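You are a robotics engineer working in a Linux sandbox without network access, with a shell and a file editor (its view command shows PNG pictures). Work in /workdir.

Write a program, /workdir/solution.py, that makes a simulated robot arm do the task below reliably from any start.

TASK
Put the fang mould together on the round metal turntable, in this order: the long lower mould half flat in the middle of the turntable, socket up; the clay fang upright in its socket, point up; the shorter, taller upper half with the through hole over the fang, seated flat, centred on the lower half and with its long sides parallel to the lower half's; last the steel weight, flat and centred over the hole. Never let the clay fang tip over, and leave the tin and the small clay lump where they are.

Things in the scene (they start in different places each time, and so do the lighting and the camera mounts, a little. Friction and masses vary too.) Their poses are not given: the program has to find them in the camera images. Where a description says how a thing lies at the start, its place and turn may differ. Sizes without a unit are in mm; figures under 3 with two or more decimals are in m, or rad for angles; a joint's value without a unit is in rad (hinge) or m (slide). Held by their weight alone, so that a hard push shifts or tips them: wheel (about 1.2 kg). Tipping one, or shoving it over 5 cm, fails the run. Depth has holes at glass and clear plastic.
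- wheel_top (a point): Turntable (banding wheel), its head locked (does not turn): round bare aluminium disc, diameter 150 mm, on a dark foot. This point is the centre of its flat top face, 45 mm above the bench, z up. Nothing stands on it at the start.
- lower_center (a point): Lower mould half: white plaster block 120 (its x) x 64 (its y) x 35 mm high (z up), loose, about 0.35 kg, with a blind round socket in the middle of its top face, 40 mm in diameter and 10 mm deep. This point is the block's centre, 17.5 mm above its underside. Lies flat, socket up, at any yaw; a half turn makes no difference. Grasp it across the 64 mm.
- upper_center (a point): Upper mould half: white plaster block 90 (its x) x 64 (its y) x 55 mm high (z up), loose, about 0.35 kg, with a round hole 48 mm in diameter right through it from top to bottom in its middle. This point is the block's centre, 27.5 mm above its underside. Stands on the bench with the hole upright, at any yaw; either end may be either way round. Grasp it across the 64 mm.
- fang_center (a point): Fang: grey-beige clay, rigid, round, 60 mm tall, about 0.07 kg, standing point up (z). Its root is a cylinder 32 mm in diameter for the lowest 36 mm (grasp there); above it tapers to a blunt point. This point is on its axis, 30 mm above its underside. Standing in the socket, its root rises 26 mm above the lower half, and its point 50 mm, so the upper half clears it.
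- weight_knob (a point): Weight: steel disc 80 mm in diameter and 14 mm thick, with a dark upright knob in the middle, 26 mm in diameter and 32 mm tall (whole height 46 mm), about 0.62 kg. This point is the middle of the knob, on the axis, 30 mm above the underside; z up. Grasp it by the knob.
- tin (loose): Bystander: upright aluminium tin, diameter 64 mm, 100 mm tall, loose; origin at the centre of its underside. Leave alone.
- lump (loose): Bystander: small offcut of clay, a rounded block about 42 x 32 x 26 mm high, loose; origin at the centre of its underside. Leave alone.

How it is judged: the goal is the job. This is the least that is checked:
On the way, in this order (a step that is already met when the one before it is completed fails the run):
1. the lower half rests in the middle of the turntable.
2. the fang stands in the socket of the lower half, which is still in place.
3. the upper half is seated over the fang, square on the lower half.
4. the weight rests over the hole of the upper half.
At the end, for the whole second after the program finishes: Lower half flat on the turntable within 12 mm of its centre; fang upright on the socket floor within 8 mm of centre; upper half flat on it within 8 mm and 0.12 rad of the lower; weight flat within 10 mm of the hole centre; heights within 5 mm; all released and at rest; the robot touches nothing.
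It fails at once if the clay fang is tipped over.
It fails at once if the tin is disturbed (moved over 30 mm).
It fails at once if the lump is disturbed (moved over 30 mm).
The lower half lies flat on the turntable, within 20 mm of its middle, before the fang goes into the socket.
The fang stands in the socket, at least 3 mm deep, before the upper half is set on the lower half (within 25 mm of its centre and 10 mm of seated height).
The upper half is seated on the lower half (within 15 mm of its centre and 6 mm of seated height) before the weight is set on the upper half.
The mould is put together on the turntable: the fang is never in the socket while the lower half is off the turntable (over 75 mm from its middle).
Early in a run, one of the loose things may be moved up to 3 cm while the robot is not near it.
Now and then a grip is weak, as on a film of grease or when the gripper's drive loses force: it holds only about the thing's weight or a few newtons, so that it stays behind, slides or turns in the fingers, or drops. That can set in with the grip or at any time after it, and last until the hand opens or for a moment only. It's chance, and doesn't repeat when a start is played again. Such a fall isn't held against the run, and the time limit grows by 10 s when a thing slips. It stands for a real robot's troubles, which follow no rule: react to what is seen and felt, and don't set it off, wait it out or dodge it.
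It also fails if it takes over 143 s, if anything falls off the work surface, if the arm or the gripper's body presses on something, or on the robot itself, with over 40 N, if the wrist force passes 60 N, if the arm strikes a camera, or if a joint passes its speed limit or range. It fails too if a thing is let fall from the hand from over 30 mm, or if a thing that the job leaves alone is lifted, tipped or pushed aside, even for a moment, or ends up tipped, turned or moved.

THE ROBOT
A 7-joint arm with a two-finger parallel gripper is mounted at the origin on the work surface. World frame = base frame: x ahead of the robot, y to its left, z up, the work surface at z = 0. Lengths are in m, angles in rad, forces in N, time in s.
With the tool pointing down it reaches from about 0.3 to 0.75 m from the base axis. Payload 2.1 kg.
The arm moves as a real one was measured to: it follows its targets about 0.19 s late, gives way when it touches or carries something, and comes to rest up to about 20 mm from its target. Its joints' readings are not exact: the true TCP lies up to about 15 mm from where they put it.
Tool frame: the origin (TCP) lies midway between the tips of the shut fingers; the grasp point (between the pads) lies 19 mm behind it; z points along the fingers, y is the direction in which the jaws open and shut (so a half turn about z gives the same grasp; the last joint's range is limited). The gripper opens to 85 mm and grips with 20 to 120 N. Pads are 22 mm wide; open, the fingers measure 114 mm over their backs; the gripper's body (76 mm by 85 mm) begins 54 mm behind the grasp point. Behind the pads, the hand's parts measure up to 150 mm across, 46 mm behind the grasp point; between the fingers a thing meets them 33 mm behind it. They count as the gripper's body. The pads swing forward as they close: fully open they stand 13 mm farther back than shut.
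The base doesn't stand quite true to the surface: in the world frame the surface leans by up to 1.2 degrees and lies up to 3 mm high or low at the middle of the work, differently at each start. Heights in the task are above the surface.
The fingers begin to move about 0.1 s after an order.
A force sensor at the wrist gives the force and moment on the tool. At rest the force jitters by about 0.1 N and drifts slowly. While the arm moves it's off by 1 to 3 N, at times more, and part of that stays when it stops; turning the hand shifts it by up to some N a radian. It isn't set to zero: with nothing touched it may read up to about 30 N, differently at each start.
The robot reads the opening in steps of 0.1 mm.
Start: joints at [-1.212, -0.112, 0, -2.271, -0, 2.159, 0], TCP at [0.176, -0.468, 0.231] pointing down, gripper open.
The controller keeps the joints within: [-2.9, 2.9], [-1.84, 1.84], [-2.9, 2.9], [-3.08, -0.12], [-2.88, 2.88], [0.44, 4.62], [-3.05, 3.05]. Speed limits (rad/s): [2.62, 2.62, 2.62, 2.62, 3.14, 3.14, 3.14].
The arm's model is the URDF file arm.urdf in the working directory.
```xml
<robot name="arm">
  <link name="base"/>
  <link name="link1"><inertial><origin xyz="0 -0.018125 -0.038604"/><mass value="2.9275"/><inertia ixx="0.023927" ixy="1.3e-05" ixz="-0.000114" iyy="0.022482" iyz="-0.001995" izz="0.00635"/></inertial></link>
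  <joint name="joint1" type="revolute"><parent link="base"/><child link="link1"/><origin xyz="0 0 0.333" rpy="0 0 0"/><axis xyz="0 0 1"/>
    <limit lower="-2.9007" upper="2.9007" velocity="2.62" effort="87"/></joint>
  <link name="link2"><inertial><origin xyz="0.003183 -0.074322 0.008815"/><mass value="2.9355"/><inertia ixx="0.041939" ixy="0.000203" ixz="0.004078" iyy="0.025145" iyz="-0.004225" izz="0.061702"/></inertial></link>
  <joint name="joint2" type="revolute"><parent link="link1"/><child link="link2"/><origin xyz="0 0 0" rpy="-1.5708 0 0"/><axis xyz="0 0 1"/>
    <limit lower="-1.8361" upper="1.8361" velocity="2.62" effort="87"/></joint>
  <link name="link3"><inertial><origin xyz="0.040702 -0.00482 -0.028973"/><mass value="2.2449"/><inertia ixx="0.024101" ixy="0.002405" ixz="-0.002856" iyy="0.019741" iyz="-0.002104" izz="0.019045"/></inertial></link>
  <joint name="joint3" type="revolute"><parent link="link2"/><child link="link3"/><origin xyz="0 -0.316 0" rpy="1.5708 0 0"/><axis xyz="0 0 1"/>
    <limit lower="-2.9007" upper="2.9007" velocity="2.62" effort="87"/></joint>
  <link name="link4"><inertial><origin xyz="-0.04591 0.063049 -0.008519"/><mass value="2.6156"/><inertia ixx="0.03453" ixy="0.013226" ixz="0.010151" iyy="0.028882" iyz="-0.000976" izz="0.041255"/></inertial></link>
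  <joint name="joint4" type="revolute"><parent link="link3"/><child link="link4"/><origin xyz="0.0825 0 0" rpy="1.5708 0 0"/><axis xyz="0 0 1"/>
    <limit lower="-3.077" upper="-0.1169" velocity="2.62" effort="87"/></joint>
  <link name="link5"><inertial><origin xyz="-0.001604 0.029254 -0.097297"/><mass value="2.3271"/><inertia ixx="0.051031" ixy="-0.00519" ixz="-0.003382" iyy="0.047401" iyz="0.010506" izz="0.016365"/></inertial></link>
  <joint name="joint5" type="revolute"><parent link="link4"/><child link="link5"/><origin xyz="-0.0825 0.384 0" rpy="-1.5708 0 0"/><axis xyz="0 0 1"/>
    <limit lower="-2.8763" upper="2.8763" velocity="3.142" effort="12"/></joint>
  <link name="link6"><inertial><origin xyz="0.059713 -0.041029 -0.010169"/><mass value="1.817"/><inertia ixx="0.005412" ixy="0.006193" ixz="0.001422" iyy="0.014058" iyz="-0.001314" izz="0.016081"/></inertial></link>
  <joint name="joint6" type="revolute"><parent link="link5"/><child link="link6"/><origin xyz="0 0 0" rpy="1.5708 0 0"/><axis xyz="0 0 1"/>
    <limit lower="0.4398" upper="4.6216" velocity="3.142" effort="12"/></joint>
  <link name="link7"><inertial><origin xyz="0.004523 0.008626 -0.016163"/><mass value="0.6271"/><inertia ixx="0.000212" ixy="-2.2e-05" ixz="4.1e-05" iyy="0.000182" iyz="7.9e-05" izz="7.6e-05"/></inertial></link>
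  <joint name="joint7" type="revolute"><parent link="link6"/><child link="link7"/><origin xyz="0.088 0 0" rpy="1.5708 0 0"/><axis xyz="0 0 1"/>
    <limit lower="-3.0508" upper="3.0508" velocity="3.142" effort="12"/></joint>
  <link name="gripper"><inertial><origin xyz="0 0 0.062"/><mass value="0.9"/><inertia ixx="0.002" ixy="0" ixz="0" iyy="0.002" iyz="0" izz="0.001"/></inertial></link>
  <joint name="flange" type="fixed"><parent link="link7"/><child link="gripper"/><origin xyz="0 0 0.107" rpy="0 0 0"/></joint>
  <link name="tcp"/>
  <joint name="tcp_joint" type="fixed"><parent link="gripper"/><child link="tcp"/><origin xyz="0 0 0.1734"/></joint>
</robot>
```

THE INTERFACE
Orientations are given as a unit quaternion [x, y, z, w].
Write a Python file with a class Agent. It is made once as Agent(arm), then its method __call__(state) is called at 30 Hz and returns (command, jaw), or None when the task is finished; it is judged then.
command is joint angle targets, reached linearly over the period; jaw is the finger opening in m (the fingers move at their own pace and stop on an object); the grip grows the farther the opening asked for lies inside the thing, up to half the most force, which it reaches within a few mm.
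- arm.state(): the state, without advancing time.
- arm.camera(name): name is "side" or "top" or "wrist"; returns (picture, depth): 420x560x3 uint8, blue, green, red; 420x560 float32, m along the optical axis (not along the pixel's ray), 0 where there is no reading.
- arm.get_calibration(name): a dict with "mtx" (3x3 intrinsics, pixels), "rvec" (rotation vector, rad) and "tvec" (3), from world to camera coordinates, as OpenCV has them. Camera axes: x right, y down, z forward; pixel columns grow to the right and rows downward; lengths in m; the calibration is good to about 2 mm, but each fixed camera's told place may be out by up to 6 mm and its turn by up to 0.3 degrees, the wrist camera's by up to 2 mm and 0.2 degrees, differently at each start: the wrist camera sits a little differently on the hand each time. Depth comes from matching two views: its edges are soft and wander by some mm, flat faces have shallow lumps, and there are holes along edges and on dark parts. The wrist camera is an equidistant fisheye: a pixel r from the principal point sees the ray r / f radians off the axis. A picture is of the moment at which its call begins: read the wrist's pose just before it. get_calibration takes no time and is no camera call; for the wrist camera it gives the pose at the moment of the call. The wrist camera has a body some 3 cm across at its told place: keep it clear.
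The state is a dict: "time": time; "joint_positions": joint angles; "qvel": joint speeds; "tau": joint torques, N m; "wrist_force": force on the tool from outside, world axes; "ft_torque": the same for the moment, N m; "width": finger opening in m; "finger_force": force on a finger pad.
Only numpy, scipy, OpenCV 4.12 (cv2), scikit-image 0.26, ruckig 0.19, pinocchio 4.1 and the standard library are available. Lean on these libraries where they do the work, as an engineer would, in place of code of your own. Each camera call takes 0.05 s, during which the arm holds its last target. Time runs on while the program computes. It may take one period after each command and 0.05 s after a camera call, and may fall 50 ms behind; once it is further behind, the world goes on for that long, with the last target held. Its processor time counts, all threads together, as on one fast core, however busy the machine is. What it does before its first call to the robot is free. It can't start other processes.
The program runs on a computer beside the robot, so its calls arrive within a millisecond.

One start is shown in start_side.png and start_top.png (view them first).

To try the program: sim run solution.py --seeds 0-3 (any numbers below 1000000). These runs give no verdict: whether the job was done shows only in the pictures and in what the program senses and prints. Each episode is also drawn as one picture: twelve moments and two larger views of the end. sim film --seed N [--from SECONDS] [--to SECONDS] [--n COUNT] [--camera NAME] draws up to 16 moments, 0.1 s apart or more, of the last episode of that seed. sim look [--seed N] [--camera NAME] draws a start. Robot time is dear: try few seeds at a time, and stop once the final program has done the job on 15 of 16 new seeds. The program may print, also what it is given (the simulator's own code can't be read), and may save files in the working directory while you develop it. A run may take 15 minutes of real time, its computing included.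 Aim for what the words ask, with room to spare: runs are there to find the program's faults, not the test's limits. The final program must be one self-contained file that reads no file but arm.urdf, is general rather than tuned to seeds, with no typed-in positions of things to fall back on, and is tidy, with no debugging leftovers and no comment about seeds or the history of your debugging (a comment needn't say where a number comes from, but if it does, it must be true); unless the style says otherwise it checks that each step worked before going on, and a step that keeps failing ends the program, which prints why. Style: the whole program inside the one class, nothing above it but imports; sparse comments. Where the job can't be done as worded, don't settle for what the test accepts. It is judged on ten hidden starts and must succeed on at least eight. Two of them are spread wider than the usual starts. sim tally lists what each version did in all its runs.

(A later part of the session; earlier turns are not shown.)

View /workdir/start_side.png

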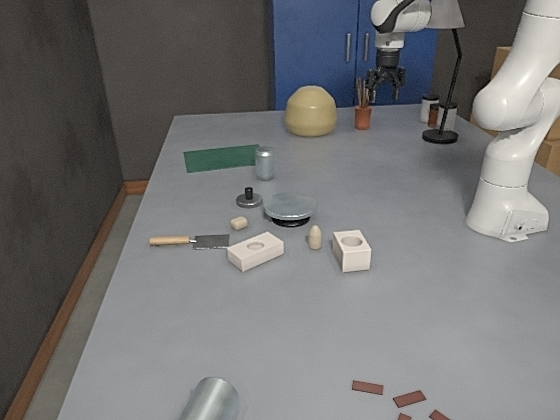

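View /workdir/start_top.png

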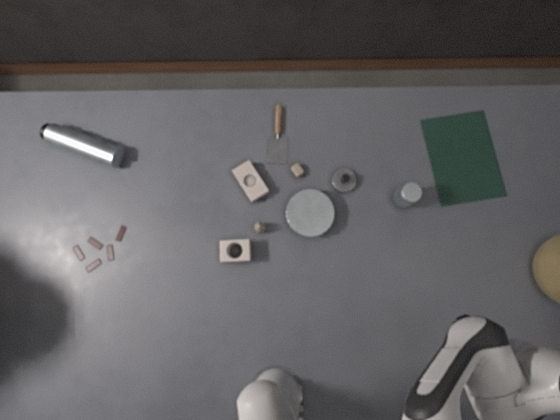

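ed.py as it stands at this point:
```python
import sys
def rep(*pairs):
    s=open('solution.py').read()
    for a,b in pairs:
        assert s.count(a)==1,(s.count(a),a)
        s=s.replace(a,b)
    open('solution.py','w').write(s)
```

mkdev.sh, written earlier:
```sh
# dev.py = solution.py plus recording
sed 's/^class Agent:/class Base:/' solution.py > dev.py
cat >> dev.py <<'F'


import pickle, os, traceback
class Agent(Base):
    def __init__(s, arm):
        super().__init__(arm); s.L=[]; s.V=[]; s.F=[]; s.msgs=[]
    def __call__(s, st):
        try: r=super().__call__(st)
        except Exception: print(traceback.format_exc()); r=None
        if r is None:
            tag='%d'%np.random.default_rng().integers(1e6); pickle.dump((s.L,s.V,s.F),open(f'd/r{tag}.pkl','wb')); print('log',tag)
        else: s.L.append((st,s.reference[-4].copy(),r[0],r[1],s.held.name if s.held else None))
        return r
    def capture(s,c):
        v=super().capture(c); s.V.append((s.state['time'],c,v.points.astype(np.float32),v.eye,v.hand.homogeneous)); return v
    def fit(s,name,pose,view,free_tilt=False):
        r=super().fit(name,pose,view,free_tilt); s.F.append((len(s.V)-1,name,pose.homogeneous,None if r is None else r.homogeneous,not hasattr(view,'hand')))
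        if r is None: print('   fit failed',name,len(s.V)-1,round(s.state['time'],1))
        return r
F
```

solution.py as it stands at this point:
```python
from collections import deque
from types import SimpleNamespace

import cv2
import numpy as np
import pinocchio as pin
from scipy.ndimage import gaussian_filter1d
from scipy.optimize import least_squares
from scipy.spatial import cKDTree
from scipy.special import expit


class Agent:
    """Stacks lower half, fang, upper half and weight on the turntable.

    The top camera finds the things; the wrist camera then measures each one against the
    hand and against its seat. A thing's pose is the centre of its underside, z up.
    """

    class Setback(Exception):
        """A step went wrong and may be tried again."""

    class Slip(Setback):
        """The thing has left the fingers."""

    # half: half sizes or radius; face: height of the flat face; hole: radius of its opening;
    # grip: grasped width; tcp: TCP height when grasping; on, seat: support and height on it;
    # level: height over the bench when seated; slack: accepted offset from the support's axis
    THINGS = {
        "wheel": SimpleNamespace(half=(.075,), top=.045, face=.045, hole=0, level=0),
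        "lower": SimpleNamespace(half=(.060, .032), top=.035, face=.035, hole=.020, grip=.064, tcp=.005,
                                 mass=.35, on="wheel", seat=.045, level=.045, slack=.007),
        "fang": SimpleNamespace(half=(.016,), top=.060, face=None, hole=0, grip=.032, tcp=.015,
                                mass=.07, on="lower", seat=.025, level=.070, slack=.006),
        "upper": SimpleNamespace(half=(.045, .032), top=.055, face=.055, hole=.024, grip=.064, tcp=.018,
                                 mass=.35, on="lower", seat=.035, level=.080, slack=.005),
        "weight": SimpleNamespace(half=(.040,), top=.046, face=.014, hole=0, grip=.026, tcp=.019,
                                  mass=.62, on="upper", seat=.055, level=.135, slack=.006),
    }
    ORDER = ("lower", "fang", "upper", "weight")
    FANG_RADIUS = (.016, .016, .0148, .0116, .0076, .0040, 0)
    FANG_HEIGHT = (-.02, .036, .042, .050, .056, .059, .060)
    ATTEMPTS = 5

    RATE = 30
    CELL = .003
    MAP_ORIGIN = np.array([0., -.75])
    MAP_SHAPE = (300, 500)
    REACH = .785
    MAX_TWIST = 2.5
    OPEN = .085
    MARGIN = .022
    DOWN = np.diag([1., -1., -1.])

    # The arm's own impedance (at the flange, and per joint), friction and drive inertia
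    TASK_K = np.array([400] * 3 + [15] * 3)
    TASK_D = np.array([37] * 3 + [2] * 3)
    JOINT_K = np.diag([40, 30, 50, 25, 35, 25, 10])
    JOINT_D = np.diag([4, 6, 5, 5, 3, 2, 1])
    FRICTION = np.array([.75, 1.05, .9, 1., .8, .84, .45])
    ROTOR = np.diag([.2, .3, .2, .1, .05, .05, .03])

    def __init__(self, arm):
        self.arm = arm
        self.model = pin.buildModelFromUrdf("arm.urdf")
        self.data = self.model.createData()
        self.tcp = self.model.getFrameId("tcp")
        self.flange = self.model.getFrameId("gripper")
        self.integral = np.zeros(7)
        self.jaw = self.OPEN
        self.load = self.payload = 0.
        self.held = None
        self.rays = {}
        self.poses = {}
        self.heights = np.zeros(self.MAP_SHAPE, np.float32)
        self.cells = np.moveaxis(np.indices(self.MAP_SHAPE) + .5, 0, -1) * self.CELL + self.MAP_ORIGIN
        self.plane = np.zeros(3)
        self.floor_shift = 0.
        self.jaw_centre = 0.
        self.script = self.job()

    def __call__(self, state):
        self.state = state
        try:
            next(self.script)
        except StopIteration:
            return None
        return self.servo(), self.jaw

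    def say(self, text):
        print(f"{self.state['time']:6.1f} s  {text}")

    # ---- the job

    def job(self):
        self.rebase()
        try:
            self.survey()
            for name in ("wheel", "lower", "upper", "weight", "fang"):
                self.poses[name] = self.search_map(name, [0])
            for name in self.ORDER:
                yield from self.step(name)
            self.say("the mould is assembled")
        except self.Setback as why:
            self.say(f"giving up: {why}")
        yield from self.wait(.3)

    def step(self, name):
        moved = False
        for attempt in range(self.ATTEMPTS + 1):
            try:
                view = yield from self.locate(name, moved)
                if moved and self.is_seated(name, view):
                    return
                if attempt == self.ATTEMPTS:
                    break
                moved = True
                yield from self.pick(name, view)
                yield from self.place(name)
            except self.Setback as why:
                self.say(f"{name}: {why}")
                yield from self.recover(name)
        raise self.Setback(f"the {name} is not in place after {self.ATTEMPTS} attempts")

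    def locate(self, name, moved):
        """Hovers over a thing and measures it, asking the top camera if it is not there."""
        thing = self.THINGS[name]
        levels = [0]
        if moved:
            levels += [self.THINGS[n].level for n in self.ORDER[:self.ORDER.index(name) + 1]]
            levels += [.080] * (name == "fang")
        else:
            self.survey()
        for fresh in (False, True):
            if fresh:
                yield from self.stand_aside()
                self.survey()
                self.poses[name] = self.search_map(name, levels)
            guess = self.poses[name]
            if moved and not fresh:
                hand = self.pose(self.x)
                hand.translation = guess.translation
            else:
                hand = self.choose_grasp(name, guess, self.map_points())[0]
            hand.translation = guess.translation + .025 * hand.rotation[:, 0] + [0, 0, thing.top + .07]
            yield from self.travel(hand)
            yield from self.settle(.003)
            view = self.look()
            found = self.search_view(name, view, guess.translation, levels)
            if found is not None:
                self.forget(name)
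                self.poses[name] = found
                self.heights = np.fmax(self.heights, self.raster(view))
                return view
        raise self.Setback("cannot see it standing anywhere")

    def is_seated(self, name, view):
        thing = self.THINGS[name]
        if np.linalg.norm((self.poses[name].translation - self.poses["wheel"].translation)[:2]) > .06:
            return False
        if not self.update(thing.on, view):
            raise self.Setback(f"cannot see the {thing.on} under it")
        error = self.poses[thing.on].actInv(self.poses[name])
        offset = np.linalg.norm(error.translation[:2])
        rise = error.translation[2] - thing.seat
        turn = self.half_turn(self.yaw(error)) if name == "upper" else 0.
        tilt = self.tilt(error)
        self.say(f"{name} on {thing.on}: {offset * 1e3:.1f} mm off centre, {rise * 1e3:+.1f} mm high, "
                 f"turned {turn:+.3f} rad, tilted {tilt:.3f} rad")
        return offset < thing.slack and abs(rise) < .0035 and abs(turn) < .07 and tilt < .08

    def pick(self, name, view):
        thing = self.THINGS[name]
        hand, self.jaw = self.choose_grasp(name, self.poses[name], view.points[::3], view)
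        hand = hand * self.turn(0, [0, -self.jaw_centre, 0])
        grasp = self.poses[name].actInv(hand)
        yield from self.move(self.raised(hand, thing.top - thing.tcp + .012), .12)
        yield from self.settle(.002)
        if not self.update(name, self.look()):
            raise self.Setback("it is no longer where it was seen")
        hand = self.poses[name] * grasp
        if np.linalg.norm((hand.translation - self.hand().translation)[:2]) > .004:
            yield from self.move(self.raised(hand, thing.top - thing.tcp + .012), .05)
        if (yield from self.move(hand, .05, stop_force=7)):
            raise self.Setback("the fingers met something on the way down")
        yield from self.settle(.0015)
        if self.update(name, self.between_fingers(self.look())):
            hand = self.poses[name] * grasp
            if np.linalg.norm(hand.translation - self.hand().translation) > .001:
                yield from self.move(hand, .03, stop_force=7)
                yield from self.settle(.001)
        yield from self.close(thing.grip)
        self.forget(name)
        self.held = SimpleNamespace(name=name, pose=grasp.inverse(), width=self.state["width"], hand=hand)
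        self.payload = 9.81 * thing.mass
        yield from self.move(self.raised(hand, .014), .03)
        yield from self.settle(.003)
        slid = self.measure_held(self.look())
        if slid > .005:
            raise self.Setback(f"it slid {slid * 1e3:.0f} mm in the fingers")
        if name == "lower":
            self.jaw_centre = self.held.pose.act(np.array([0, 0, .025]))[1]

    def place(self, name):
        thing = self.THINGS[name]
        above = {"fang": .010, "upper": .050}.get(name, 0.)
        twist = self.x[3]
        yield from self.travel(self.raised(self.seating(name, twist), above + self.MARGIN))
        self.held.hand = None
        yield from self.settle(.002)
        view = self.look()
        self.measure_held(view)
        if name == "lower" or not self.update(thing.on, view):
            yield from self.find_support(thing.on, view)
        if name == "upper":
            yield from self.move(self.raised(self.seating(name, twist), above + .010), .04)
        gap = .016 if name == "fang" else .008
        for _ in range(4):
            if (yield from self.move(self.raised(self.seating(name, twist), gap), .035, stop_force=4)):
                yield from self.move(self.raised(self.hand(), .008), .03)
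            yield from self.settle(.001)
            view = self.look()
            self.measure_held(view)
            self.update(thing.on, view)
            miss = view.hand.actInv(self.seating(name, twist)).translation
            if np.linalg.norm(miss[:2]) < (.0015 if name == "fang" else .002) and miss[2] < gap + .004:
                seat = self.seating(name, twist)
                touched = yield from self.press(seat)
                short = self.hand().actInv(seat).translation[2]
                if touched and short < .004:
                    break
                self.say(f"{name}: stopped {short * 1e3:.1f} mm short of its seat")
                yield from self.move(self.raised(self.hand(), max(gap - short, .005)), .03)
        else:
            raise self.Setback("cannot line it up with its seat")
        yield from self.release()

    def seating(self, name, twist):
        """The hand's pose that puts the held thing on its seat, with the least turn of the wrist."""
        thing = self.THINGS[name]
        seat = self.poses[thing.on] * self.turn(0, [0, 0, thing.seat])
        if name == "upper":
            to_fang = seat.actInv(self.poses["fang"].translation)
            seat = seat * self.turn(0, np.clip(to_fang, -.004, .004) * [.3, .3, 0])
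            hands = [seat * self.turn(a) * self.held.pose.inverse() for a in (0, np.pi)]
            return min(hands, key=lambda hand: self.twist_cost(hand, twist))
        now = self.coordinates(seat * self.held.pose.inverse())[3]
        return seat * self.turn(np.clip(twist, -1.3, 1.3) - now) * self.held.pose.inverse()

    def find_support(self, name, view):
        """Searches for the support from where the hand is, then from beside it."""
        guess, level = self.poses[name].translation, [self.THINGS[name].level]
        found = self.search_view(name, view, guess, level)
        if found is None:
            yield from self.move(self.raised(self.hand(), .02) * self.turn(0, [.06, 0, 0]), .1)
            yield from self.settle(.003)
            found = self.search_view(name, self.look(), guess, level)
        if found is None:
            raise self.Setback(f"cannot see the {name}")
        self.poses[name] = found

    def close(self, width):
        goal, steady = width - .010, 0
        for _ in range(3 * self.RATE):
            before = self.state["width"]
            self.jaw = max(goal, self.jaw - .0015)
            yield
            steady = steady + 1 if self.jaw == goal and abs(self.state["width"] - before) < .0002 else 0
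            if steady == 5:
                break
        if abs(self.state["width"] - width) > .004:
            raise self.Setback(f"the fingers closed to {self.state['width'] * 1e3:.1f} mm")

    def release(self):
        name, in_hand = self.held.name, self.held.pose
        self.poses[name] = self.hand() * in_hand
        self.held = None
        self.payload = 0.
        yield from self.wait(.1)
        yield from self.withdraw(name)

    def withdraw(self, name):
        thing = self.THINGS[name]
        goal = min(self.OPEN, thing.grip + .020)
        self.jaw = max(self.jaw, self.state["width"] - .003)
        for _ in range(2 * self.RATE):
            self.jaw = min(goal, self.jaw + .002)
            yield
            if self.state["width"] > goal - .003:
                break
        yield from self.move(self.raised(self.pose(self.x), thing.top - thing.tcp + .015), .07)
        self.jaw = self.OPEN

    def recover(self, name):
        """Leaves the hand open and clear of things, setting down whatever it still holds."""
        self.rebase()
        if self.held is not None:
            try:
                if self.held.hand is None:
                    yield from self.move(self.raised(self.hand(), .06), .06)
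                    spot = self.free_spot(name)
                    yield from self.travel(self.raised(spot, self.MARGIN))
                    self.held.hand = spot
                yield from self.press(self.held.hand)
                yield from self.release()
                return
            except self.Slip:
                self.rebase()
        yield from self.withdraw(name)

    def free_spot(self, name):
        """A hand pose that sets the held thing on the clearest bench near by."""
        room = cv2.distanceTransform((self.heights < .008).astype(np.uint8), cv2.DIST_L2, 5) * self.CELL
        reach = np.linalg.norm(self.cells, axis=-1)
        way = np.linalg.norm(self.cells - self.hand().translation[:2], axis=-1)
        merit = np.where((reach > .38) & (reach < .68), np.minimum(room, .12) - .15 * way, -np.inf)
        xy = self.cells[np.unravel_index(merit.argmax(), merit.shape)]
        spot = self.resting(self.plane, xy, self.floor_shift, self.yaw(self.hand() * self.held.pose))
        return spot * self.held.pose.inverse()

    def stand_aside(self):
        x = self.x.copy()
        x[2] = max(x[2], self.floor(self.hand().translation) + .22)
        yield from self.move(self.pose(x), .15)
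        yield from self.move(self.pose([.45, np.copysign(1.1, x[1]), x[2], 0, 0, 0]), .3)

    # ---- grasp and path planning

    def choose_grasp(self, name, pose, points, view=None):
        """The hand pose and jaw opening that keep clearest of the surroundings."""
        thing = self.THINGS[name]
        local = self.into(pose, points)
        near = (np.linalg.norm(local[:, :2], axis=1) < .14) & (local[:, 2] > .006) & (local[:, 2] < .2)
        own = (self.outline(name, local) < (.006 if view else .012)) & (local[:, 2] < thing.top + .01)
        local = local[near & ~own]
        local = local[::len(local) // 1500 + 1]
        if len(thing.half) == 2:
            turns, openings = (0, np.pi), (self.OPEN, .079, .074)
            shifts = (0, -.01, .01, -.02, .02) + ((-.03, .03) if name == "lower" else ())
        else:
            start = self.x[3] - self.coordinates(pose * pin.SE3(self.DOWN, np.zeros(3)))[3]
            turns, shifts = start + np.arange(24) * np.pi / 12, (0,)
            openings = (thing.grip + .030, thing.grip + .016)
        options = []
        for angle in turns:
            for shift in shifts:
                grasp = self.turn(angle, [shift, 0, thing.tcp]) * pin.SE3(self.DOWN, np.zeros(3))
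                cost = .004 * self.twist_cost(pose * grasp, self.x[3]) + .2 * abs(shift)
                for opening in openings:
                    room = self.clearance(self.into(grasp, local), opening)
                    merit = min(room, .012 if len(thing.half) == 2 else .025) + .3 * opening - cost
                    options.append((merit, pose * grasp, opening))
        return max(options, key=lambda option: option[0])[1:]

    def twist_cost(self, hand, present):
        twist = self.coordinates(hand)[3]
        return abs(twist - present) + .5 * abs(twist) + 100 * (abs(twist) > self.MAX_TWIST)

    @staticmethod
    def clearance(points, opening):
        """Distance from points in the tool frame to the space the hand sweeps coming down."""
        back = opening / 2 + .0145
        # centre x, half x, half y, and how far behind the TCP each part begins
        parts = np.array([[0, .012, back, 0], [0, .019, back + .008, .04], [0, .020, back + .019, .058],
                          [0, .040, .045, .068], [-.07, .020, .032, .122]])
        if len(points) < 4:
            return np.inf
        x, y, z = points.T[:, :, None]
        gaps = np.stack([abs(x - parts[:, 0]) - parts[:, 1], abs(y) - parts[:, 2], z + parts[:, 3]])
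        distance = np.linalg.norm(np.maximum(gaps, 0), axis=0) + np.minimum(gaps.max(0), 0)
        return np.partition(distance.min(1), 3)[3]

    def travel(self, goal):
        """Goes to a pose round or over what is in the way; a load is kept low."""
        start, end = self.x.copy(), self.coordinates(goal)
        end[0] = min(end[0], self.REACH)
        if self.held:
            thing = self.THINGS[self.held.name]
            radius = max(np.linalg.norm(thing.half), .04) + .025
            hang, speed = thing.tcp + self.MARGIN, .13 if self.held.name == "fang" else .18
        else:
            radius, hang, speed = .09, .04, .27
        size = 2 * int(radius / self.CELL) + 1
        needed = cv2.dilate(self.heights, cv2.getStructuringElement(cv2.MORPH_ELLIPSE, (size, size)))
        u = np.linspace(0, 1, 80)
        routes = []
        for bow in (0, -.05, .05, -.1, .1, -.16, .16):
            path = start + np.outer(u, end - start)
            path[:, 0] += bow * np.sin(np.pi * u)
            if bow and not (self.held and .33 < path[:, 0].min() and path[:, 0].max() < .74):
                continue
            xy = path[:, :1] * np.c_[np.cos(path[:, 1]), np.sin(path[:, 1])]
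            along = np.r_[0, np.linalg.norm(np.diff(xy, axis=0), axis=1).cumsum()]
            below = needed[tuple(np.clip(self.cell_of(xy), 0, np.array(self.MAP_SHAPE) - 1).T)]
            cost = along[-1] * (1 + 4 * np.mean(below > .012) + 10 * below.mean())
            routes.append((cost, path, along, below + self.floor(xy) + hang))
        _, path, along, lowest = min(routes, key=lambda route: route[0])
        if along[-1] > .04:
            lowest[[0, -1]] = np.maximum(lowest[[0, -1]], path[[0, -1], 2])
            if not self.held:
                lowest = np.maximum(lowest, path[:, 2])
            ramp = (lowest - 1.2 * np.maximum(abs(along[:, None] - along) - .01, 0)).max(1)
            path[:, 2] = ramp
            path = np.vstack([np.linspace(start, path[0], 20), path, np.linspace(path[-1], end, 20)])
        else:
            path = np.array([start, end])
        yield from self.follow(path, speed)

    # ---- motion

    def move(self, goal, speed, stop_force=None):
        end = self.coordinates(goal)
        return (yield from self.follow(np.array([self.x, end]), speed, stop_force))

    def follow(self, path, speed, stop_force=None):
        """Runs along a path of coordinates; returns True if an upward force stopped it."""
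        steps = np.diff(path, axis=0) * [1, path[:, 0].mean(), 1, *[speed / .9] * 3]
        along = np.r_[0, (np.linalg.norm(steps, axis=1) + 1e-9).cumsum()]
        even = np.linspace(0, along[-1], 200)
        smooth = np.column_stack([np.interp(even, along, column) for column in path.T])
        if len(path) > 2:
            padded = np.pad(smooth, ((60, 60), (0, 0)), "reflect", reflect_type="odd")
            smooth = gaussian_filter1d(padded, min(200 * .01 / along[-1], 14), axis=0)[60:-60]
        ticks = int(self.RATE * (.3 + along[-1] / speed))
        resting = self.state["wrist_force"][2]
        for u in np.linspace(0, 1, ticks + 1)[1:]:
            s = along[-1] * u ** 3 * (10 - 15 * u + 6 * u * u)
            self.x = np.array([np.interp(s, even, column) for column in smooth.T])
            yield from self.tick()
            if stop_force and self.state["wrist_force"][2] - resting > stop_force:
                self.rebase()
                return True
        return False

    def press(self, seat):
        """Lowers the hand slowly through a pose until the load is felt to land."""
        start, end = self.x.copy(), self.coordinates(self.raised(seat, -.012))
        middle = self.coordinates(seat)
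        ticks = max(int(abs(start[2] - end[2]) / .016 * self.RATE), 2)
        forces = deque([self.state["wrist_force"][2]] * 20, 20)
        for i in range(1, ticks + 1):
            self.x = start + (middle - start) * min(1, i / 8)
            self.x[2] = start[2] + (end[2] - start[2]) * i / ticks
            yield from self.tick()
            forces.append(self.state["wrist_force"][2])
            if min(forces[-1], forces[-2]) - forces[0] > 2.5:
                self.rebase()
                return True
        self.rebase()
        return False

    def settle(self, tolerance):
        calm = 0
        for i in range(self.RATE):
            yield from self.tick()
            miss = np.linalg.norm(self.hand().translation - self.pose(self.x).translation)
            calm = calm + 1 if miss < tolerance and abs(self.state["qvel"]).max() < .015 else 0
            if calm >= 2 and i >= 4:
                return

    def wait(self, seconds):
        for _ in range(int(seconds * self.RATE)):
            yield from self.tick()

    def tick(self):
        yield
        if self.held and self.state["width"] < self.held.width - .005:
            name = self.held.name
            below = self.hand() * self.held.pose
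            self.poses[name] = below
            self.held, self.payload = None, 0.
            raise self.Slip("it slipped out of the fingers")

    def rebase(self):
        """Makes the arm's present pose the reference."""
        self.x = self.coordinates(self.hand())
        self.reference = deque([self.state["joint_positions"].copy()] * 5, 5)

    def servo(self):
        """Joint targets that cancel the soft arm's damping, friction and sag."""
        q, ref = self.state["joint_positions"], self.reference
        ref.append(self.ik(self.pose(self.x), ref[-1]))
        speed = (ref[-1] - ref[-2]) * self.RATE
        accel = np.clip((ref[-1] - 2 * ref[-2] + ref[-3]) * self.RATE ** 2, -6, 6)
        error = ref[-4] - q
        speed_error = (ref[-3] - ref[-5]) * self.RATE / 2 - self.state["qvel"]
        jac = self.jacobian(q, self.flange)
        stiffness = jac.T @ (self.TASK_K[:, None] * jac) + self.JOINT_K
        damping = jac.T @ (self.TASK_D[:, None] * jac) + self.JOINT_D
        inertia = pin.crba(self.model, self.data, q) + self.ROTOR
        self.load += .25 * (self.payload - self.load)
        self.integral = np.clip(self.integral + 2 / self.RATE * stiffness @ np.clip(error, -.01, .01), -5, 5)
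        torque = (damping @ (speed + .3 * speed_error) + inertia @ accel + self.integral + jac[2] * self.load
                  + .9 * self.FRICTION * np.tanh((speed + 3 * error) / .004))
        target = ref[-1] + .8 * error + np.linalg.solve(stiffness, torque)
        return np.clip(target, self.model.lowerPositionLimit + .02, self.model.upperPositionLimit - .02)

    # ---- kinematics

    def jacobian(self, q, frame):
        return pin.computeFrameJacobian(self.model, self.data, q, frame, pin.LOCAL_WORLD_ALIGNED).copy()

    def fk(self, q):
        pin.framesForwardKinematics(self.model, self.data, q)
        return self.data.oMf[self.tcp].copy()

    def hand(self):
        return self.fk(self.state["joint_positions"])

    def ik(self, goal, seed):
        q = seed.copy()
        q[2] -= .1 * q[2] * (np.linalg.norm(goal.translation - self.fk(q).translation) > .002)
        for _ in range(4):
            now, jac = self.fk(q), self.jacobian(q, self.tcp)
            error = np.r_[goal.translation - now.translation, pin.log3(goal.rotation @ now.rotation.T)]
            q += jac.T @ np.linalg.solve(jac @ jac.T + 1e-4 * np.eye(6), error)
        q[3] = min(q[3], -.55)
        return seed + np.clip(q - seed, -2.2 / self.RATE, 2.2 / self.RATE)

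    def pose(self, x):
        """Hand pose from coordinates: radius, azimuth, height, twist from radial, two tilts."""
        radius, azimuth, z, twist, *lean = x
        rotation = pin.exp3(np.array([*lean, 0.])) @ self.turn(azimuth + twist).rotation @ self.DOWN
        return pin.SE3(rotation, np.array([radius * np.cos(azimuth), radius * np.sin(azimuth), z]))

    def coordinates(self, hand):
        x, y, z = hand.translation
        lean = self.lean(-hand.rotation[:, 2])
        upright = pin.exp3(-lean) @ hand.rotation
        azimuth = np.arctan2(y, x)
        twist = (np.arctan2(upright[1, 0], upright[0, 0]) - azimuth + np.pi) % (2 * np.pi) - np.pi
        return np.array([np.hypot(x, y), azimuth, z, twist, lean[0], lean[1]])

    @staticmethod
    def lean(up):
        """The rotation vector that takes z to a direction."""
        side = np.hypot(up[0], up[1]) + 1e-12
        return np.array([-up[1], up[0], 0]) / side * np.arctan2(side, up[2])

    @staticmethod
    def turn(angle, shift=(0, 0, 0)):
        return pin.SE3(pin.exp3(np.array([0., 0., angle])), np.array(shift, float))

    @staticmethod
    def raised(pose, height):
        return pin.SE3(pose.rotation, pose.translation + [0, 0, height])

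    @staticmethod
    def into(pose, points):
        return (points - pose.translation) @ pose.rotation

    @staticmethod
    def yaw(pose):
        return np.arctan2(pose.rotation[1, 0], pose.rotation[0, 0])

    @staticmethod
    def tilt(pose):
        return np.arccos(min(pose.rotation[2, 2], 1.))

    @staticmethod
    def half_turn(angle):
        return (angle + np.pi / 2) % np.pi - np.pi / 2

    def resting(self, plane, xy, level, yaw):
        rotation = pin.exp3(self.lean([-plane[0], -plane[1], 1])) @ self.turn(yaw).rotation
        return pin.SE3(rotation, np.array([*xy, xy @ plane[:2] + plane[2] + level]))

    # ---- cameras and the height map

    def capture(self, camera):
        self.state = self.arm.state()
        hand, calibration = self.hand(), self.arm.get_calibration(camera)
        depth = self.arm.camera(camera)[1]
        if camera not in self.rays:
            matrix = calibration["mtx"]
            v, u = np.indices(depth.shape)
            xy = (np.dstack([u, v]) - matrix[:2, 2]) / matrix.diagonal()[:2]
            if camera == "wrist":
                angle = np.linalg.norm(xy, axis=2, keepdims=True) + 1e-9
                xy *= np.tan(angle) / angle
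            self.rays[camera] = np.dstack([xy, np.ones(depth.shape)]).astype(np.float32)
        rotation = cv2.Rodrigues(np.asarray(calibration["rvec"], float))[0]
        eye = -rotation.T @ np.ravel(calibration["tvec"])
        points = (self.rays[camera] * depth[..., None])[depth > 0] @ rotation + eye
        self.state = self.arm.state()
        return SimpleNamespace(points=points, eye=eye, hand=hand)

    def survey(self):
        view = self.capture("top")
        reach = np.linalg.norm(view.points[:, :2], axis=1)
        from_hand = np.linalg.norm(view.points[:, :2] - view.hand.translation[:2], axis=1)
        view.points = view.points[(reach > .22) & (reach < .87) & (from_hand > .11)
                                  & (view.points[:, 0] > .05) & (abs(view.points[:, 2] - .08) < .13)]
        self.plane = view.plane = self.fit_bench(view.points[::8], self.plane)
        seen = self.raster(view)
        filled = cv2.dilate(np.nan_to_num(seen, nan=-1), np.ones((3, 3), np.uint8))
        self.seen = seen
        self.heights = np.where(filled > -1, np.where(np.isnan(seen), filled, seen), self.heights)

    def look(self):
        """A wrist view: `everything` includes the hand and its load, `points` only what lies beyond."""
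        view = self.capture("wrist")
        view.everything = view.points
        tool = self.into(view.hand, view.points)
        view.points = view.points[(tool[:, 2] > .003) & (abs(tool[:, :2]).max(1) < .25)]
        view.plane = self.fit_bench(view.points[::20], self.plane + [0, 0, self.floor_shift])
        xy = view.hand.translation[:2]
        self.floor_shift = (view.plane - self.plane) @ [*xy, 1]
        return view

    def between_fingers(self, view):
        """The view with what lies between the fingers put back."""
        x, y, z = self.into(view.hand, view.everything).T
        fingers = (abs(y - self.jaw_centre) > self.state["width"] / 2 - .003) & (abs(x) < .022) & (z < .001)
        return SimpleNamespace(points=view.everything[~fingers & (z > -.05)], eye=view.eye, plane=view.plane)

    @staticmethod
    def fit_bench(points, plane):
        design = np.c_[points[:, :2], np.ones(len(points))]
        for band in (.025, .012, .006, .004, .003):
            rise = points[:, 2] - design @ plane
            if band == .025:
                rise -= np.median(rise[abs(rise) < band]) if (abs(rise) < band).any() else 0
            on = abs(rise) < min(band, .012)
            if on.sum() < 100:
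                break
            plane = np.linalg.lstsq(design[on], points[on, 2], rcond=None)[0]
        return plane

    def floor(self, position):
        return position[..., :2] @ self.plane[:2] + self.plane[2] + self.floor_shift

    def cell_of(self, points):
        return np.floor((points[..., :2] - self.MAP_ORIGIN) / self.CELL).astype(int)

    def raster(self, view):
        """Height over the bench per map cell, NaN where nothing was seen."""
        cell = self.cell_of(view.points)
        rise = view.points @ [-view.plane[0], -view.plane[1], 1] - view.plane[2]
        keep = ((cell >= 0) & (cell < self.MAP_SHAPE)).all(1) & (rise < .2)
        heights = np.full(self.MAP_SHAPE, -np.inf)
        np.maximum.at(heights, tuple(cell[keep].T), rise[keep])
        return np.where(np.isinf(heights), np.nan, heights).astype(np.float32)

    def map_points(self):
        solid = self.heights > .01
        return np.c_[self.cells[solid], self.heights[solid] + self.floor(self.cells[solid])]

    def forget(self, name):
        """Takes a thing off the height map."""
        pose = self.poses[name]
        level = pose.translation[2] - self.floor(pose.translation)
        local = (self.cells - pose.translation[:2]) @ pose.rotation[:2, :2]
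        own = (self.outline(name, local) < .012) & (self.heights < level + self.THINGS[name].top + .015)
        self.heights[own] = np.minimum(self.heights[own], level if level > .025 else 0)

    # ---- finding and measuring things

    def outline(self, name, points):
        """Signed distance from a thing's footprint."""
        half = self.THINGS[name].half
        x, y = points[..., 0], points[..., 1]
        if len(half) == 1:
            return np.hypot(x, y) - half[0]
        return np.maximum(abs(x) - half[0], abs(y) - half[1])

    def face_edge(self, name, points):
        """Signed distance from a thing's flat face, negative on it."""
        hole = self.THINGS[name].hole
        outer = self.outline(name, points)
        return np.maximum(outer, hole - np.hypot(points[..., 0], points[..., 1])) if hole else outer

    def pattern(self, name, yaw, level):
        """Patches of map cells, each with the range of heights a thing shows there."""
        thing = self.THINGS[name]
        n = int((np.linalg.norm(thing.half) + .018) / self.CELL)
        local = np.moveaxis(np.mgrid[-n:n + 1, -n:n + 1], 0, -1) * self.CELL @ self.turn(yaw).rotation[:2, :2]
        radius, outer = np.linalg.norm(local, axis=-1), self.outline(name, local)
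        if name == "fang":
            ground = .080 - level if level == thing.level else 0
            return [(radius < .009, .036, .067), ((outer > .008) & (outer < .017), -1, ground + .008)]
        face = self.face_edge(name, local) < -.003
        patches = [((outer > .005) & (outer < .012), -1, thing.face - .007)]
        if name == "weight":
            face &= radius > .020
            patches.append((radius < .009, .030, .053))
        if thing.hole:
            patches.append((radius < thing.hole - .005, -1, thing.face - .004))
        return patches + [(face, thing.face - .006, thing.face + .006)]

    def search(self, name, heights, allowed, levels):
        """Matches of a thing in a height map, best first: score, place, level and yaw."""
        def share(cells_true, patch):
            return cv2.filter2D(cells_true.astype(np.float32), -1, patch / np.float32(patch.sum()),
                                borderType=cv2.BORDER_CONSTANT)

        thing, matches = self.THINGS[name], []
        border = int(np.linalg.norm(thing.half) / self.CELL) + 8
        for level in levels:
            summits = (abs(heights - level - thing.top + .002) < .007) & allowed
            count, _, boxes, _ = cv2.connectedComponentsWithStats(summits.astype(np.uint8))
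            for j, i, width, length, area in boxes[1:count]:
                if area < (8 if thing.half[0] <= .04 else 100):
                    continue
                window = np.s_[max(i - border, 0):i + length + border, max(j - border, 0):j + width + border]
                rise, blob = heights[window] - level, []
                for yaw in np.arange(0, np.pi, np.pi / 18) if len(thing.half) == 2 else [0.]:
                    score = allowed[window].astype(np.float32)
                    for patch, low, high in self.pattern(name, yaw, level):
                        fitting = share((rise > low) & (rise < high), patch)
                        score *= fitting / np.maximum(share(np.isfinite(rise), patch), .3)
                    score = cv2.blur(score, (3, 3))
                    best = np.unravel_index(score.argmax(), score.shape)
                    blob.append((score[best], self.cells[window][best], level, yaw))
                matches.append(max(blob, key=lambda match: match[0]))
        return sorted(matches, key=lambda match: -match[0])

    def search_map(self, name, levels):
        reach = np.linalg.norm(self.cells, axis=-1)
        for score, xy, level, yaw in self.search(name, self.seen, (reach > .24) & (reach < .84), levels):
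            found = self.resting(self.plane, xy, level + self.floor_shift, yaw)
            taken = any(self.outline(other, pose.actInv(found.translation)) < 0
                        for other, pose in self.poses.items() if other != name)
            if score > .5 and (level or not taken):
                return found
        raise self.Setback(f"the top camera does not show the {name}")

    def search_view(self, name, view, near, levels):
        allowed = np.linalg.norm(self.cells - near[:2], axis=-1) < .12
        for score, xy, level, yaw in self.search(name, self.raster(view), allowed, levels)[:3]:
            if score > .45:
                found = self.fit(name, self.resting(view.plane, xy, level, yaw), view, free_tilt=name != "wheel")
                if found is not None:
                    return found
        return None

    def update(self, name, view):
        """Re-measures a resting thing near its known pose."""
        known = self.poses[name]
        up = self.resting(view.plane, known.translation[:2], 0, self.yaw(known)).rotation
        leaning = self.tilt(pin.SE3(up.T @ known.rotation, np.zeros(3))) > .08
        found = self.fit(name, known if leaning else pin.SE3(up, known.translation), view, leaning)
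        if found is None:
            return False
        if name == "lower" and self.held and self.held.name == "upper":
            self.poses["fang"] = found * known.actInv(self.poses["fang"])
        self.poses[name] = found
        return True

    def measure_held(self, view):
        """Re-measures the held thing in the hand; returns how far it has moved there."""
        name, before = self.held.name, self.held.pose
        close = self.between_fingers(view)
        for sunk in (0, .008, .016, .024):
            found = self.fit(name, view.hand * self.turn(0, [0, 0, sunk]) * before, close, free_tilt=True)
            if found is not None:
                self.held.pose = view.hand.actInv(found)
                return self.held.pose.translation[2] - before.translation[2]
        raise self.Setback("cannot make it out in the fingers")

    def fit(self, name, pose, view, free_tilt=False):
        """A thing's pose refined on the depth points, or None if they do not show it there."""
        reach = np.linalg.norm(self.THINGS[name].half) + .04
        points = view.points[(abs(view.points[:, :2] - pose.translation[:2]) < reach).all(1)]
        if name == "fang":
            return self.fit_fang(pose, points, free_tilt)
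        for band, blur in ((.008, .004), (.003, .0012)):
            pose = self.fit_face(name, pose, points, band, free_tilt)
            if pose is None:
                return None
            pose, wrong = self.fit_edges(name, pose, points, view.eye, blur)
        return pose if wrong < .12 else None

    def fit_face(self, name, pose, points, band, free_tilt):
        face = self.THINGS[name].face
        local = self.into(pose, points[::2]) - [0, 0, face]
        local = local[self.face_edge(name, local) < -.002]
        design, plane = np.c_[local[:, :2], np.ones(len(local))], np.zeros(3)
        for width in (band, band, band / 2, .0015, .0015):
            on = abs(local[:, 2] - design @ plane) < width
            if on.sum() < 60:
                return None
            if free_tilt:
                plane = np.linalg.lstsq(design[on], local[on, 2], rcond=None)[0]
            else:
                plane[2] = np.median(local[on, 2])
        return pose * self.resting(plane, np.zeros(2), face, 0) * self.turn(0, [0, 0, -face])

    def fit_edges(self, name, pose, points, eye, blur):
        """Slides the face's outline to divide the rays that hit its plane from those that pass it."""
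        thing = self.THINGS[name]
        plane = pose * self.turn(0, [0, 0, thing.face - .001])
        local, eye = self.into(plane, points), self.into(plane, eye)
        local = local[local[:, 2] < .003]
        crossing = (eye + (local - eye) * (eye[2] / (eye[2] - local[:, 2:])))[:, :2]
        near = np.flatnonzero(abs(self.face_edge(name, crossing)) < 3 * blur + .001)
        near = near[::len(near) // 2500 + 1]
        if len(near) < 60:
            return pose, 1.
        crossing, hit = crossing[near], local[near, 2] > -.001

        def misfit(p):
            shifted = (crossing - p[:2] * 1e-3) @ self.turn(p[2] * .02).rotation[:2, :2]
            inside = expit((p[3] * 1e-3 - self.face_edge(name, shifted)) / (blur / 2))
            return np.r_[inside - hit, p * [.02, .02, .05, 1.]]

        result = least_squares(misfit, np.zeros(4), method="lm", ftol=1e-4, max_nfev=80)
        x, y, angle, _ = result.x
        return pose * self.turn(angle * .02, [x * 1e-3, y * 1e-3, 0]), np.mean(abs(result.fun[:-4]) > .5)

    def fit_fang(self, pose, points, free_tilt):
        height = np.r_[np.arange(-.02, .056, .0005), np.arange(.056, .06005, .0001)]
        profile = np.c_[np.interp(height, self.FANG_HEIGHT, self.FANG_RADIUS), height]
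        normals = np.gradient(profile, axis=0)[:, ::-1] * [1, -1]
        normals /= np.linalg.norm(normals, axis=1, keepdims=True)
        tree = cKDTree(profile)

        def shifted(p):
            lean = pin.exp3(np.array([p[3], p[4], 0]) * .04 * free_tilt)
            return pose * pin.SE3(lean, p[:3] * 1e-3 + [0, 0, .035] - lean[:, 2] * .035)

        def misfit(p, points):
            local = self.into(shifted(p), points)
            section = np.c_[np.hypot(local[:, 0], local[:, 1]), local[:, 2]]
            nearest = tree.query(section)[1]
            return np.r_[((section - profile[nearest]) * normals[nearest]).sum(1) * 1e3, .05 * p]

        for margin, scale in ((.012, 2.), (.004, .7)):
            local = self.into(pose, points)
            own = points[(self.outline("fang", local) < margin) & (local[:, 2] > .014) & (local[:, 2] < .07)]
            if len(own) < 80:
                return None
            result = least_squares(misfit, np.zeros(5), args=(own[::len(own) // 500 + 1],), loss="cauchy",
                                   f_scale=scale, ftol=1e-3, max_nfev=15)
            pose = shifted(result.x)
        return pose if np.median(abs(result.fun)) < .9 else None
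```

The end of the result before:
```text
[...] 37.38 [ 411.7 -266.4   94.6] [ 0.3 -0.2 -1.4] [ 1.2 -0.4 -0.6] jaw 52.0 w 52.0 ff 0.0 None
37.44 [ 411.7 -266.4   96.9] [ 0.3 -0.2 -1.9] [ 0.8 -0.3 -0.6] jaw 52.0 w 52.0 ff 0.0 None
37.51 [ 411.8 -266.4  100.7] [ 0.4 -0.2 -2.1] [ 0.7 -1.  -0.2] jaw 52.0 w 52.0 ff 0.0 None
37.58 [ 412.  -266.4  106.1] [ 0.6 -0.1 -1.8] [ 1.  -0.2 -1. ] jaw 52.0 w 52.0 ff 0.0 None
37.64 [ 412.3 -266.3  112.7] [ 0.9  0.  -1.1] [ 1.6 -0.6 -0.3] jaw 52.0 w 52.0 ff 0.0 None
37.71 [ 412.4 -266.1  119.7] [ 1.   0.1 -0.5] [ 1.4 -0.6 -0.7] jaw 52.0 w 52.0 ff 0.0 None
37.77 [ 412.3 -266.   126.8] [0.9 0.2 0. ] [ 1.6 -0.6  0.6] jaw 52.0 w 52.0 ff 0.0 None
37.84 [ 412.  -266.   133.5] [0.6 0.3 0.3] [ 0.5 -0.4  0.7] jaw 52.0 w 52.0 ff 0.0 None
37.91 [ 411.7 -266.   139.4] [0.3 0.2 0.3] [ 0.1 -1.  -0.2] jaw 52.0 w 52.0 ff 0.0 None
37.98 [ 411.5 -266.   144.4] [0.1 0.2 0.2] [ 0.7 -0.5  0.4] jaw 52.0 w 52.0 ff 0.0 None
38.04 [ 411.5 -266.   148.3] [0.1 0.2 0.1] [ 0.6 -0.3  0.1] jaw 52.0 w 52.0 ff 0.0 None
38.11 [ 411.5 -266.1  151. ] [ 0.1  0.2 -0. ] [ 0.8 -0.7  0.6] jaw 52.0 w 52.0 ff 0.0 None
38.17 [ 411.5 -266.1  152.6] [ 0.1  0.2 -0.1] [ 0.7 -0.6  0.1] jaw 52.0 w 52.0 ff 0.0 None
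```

```bash
cd /workdir; python - <<'E'
from ed import rep
s=open('solution.py').read()
def between(a,b): i=s.index(a);return s[i:s.index(b,i)]
rep(
(between("    def job(self)","    def step("),'''    def job(self):
        self.rebase()
        try:
            try:
                self.find_everything()
            except self.Setback as why:
                self.say(why)
                yield from self.stand_aside(1)
                self.find_everything()
            for name in self.ORDER:
                view = yield from self.step(name)
            if not (self.is_seated("upper", view, 1.6) and self.is_seated("lower", view, 1.7)):
                raise self.Setback("the mould has shifted under the weight")
            self.say("the mould is assembled")
        except self.Setback as why:
            self.say(f"giving up: {why}")
        yield from self.wait(.3)

    def find_everything(self):
        self.survey()
        for name in ("wheel", "lower", "upper", "weight", "fang"):
            self.poses[name] = self.search_map(name, [0])

'''),
('''self.is_seated(name, view):
                    return
''','''self.is_seated(name, view):
                    return view
'''),
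("yield from self.stand_aside()\n","yield from self.stand_aside(np.sign(self.x[1]))\n"),
('''            hand.translation = guess.translation + .025 * hand.rotation[:, 0] + [0, 0, thing.top + .07]
            yield from self.travel(hand)
''','''            hand.translation = (guess.translation + .025 * hand.rotation[:, 0]
                                + [0, 0, .125 if not moved else thing.top + .075])
            yield from self.travel(hand)
            self.jaw = self.OPEN
'''),
(between("    def is_seated","        error = self.poses[thing.on]"),'''    def is_seated(self, name, view, leeway=1.):
        thing = self.THINGS[name]
        if np.linalg.norm((self.poses[name].translation - self.poses["wheel"].translation)[:2]) > .06:
            return False
        if not self.update(thing.on, view):
            raise self.Setback(f"cannot see the {thing.on} under the {name}")
'''),
("        return offset < thing.slack and abs(rise) < .0035 and abs(turn) < .07 and tilt < .08\n",
 "        return (offset < thing.slack * leeway and abs(turn) < .07 * leeway\n                and abs(rise) < .0035 and tilt < self.plumb(name))\n"),
("view.points[::3], view)","view.solid[::3], view)"),
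('''        yield from self.move(self.raised(hand, thing.top - thing.tcp + .012), .12)
''','''        ready = self.coordinates(self.raised(hand, thing.top - thing.tcp + .012))
        over = ready.copy()
        over[2] = max(ready[2], self.x[2] - .015)
        yield from self.follow(np.array([self.x, over, ready]), .2)
'''),
('''thing.tcp + .012), .05)
        if (yield from self.move(hand, .05, stop_force=7)):''','''thing.tcp + .012), .06)
        if (yield from self.move(hand, .07, stop_force=7)):'''),
('''width=self.state["width"], hand=hand)
''','''width=self.state["width"],
                                    force=self.state["finger_force"], weak=0, picked=hand)
'''),
("yield from self.move(self.raised(hand, .014), .03)","yield from self.move(self.raised(hand, .014), .04)"),
('''above + self.MARGIN))
        self.held.hand = None
''','''above + .028))
'''),
("above + .010), .04)","above + .010), .06)"),
("gap), .035, stop_force=4)","gap), .05, stop_force=4)"),
(between("                seat = self.seating(name, twist)\n","        else:\n            raise self.Setback(\"cannot line"),'''                seat = self.seating(name, twist)
                touched = yield from self.press(seat)
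                if not touched or abs(self.hand().actInv(seat).translation[2]) > .004:
                    self.measure_held(self.look())
                short = self.hand().actInv(self.seating(name, twist)).translation[2]
                if short < .004:
                    break
                self.say(f"{name}: stopped {short * 1e3:.1f} mm short of its seat")
                yield from self.move(self.raised(self.hand(), max(gap - short, .005)), .03)
'''),
('''thing.tcp + .015), .07)
        self.jaw = self.OPEN
''','''thing.tcp + .015), .1)
'''),
(between("    def recover","    def free_spot"),'''    def recover(self, name):
        """Leaves the hand open and clear of things, setting down whatever it still holds."""
        try:
            if self.held:
                self.held.force = None
            yield from self.brake()
            if self.held:
                spot = self.held.picked
                if np.linalg.norm((spot.translation - self.hand().translation)[:2]) > .01:
                    spot = self.free_spot(name)
                    yield from self.travel(self.raised(spot, .018))
                yield from self.press(spot)
                yield from self.release()
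                return
        except self.Slip as why:
            self.say(f"{name}: {why}")
            yield from self.brake()
        yield from self.withdraw(name)

'''),
('''the clearest bench near by."""''','''the nearest clear piece of bench."""'''),
('''        merit = np.where((reach > .38) & (reach < .68), np.minimum(room, .12) - .15 * way, -np.inf)
''','''        enough = np.linalg.norm(self.THINGS[name].half) + .03
        merit = np.where((reach > .33) & (reach < .73), np.minimum(room, enough) - .05 * way, -np.inf)
'''),
(between("    def stand_aside","    # ---- grasp and path"),'''    def stand_aside(self, side):
        """Clears the top camera's view, to the left (1) or right (-1)."""
        yield from self.travel(self.pose([.48, np.copysign(1.2, side), .24, 0, 0, 0]))

'''),
('''        end[0] = min(end[0], self.REACH)
''','''        end[0] = np.clip(end[0], .29, .088 + np.sqrt(.705 ** 2 - (end[2] - .053) ** 2))
'''),
("    REACH = .785\n",""),("    MARGIN = .022\n",""),
('''            hang, speed = thing.tcp + self.MARGIN, .13 if self.held.name == "fang" else .18
        else:
            radius, hang, speed = .09, .04, .27
''','''            hang, speed, accel = thing.tcp + .018, .22 if self.held.name == "fang" else .28, .6
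        else:
            radius, hang, speed, accel = .09, .03, .45, 1.2
'''),
("below + self.floor(xy) + hang))","below + np.minimum(below, .01) + self.floor(xy) + hang))"),
(between("            ramp = (lowest","            path = np.vstack"),'''            lowest = np.minimum(np.maximum.accumulate(lowest), np.maximum.accumulate(lowest[::-1])[::-1])
            path[:, 2] = (lowest - np.maximum(abs(along[:, None] - along) - .01, 0)).max(1)
'''),
('''        yield from self.follow(path, speed)
''','''        yield from self.follow(path, speed, accel)
'''),
("self.follow(np.array([self.x, end]), speed, stop_force))","self.follow(np.array([self.x, end]), speed, min(.8, 6 * speed), stop_force))"),
(between("    def follow","            if stop_force and"),'''    def follow(self, path, speed, accel=.8, stop_force=None):
        """Runs along a path of coordinates; returns True if an upward force stopped it."""
        scale = np.array([1, path[:, 0].mean(), 1, *[speed / 1.5] * 3])
        along = np.r_[0, (np.linalg.norm(np.diff(path, axis=0) * scale, axis=1) + 1e-7).cumsum()]
        even, step = np.linspace(0, along[-1], 200, retstep=True)
        padded = np.pad(self.resample(even, along, path), ((80, 80), (0, 0)), "reflect", reflect_type="odd")
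        path = gaussian_filter1d(padded, min(.008 / step, 18), axis=0)[80:-80]
        bend = np.linalg.norm(np.diff(path * scale, 2, axis=0), axis=1) / step ** 2
        limit = np.r_[0, np.minimum(speed ** 2, accel / (bend + 1e-6)), 0]
        pace = np.sqrt((limit + 2 * accel * abs(even[:, None] - even)).min(1))
        times = np.r_[0, (2 * step / (pace[1:] + pace[:-1])).cumsum()]
        progress = np.interp(np.arange(-3, times[-1] * self.RATE + 5) / self.RATE, times, even)
        progress = np.r_[gaussian_filter1d(progress, 1.8, mode="nearest"), even[-1]]
        resting = self.state["wrist_force"][2]
        for self.x in self.resample(progress, even, path):
            yield from self.tick()
'''),
('''    def press(self''','''    @staticmethod
    def resample(at, known, rows):
        return np.column_stack([np.interp(at, known, column) for column in rows.T])

    def brake(self):
        step = self.x - self.coordinates(self.fk(self.reference[-2]))
        for share in np.linspace(.85, 0, 7):
            self.x = self.x + share * step
            yield from self.tick()

    def press(self'''),
("/ .016 * self.RATE","/ .014 * self.RATE"),
(between("    def tick","    def rebase"),'''    def tick(self):
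        """One control period, keeping watch on the grip."""
        yield
        held = self.held
        if held is None:
            return
        if self.state["width"] < self.jaw + .0015:
            self.poses[held.name] = self.hand() * held.pose
            self.held, self.payload = None, 0.
            raise self.Slip("it slipped out of the fingers")
        if held.force is not None:
            weak = self.state["finger_force"] < held.force / 2 or self.state["width"] < held.width - .003
            held.weak = held.weak + 1 if weak else 0
            # Over the turntable the seat is the nearest place to set it down anyway
            away = np.linalg.norm((self.hand().translation - self.poses["wheel"].translation)[:2]) > .1
            if held.weak >= 3 and away:
                raise self.Setback("the grip has gone weak")

'''),
('''        points = (self.rays[camera] * depth[..., None])[depth > 0] @ rotation + eye
        self.state = self.arm.state()
        return SimpleNamespace(points=points, eye=eye, hand=hand)
''','''        points = (self.rays[camera] * depth[..., None])[depth > 0] @ rotation + eye
        even = cv2.morphologyEx(depth, cv2.MORPH_GRADIENT, np.ones((3, 3), np.uint8))[depth > 0] < .006
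        self.state = self.arm.state()
        return SimpleNamespace(points=points, even=even, eye=eye, hand=hand)
'''),
('''"""A wrist view: `everything` includes the hand and its load, `points` only what lies beyond."""''','''"""A wrist view: `everything` seen, the `points` beyond the hand, and those off depth edges, `solid`."""'''),
('''        view.points = view.points[(tool[:, 2] > .003) & (abs(tool[:, :2]).max(1) < .25)]
''','''        beyond = (tool[:, 2] > .003) & (abs(tool[:, :2]).max(1) < .25)
        view.points, view.solid = view.everything[beyond], view.everything[beyond & view.even]
'''),
('''                if found is not None:
                    return found
        return None
''','''                if found is not None:
                    return self.remeasure(name, found, view) or found
        return None
'''),
(between("    def update","        if name == \"lower\" and self.held"),'''    @staticmethod
    def plumb(name):
        """The measured tilt up to which a thing counts as standing square."""
        return .15 if name == "fang" else .06

    def remeasure(self, name, pose, view):
        """Refits a resting thing, square to the bench unless it plainly leans."""
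        square = self.resting(view.plane, pose.translation[:2], 0, self.yaw(pose))
        square.translation = pose.translation
        leaning = self.tilt(square.actInv(pose)) > self.plumb(name)
        return self.fit(name, pose if leaning else square, view, leaning)

    def update(self, name, view):
        known = self.poses[name]
        found = self.remeasure(name, known, view)
        if found is None:
            return False
'''),
)
rep(('''                    return self.remeasure(name, found, view) or found
''','''                    return self.remeasure(name, found, view)
'''))
E
sh mkdev.sh; sim run dev.py --seeds 5-8
```

```text
seed 5: ran (71.82 s, 2.33 s of it while the program computed)
  peaks (forces smoothed over 0.04 s; joint_speed as a share of its limit): {'wrist_N': 9.68, 'joint_speed': 0.45}
  printed:
      17.2 s  lower on wheel: 0.6 mm off centre, +0.1 mm high, turned +0.000 rad, tilted 0.000 rad
      35.7 s  fang on lower: 0.6 mm off centre, -0.1 mm high, turned +0.000 rad, tilted 0.000 rad
      53.6 s  upper on lower: 1.2 mm off centre, +0.0 mm high, turned -0.006 rad, tilted 0.000 rad
      70.1 s  weight on upper: 0.7 mm off centre, +0.1 mm high, turned +0.000 rad, tilted 0.000 rad
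      70.1 s  upper on lower: 0.8 mm off centre, -0.0 mm high, turned -0.003 rad, tilted 0.000 rad
      70.1 s  lower on wheel: 0.6 mm off centre, +0.3 mm high, turned +0.000 rad, tilted 0.000 rad
      70.1 s  the mould is assembled
    log 829561
seed 6: ran (95.44 s, 3.11 s of it while the program computed)
  peaks (forces smoothed over 0.04 s; joint_speed as a share of its limit): {'wrist_N': 10.29, 'joint_speed': 0.49}
  printed:
      19.7 s  lower on wheel: 0.5 mm off centre, +0.1 mm high, turned +0.000 rad, tilted 0.000 rad
      28.4 s  fang: the grip has gone weak
      47.5 s  fang on lower: 0.8 mm off centre, -0.2 mm high, turned +0.000 rad, tilted 0.000 rad
       fit failed upper 27 56.0
      56.0 s  upper: it slid 16 mm in the fingers
      77.5 s  upper on lower: 1.4 mm off centre, -0.0 mm high, turned -0.000 rad, tilted 0.000 rad
      93.7 s  weight on upper: 0.2 mm off centre, +0.1 mm high, turned +0.000 rad, tilted 0.000 rad
      93.7 s  upper on lower: 2.0 mm off centre, -0.0 mm high, turned -0.009 rad, tilted 0.000 rad
      93.7 s  lower on wheel: 0.7 mm off centre, +0.2 mm high, turned +0.000 rad, tilted 0.000 rad
      93.7 s  the mould is assembled
    log 785103
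seed 7: ran (79.35 s, 2.58 s of it while the program computed)
  peaks (forces smoothed over 0.04 s; joint_speed as a share of its limit): {'wrist_N': 7.88, 'joint_speed': 0.45}
  printed:
      19.9 s  lower on wheel: 0.7 mm off centre, +0.2 mm high, turned +0.000 rad, tilted 0.000 rad
      38.0 s  fang on lower: 0.6 mm off centre, -0.0 mm high, turned +0.000 rad, tilted 0.000 rad
      58.9 s  upper on lower: 0.6 mm off centre, +0.1 mm high, turned -0.001 rad, tilted 0.000 rad
      77.6 s  weight on upper: 0.4 mm off centre, +0.0 mm high, turned +0.000 rad, tilted 0.000 rad
      77.6 s  upper on lower: 0.5 mm off centre, +0.2 mm high, turned -0.019 rad, tilted 0.000 rad
      77.6 s  lower on wheel: 2.2 mm off centre, +0.3 mm high, turned +0.000 rad, tilted 0.000 rad
      77.6 s  the mould is assembled
    log 173474
seed 8: ran (72.38 s, 2.5 s of it while the program computed)
  peaks (forces smoothed over 0.04 s; joint_speed as a share of its limit): {'wrist_N': 9.28, 'joint_speed': 0.54}
  printed:
      16.5 s  lower on wheel: 0.9 mm off centre, +0.1 mm high, turned +0.000 rad, tilted 0.000 rad
      34.0 s  fang on lower: 0.7 mm off centre, -0.1 mm high, turned +0.000 rad, tilted 0.000 rad
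      53.0 s  upper on lower: 1.0 mm off centre, -0.0 mm high, turned -0.002 rad, tilted 0.000 rad
      70.7 s  weight on upper: 0.5 mm off centre, +0.0 mm high, turned +0.000 rad, tilted 0.000 rad
      70.7 s  upper on lower: 0.9 mm off centre, -0.1 mm high, turned -0.011 rad, tilted 0.000 rad
      70.7 s  lower on wheel: 0.6 mm off centre, +0.2 mm high, turned +0.000 rad, tilted 0.000 rad
      70.7 s  the mould is assembled
    log 997201
seed 5 drawn, picture: /workdir/pics/film_18_5.png
seed 6 drawn, picture: /workdir/pics/film_18_6.png
seed 7 drawn, picture: /workdir/pics/film_18_7.png
seed 8 drawn, picture: /workdir/pics/film_18_8.png
4 run
```

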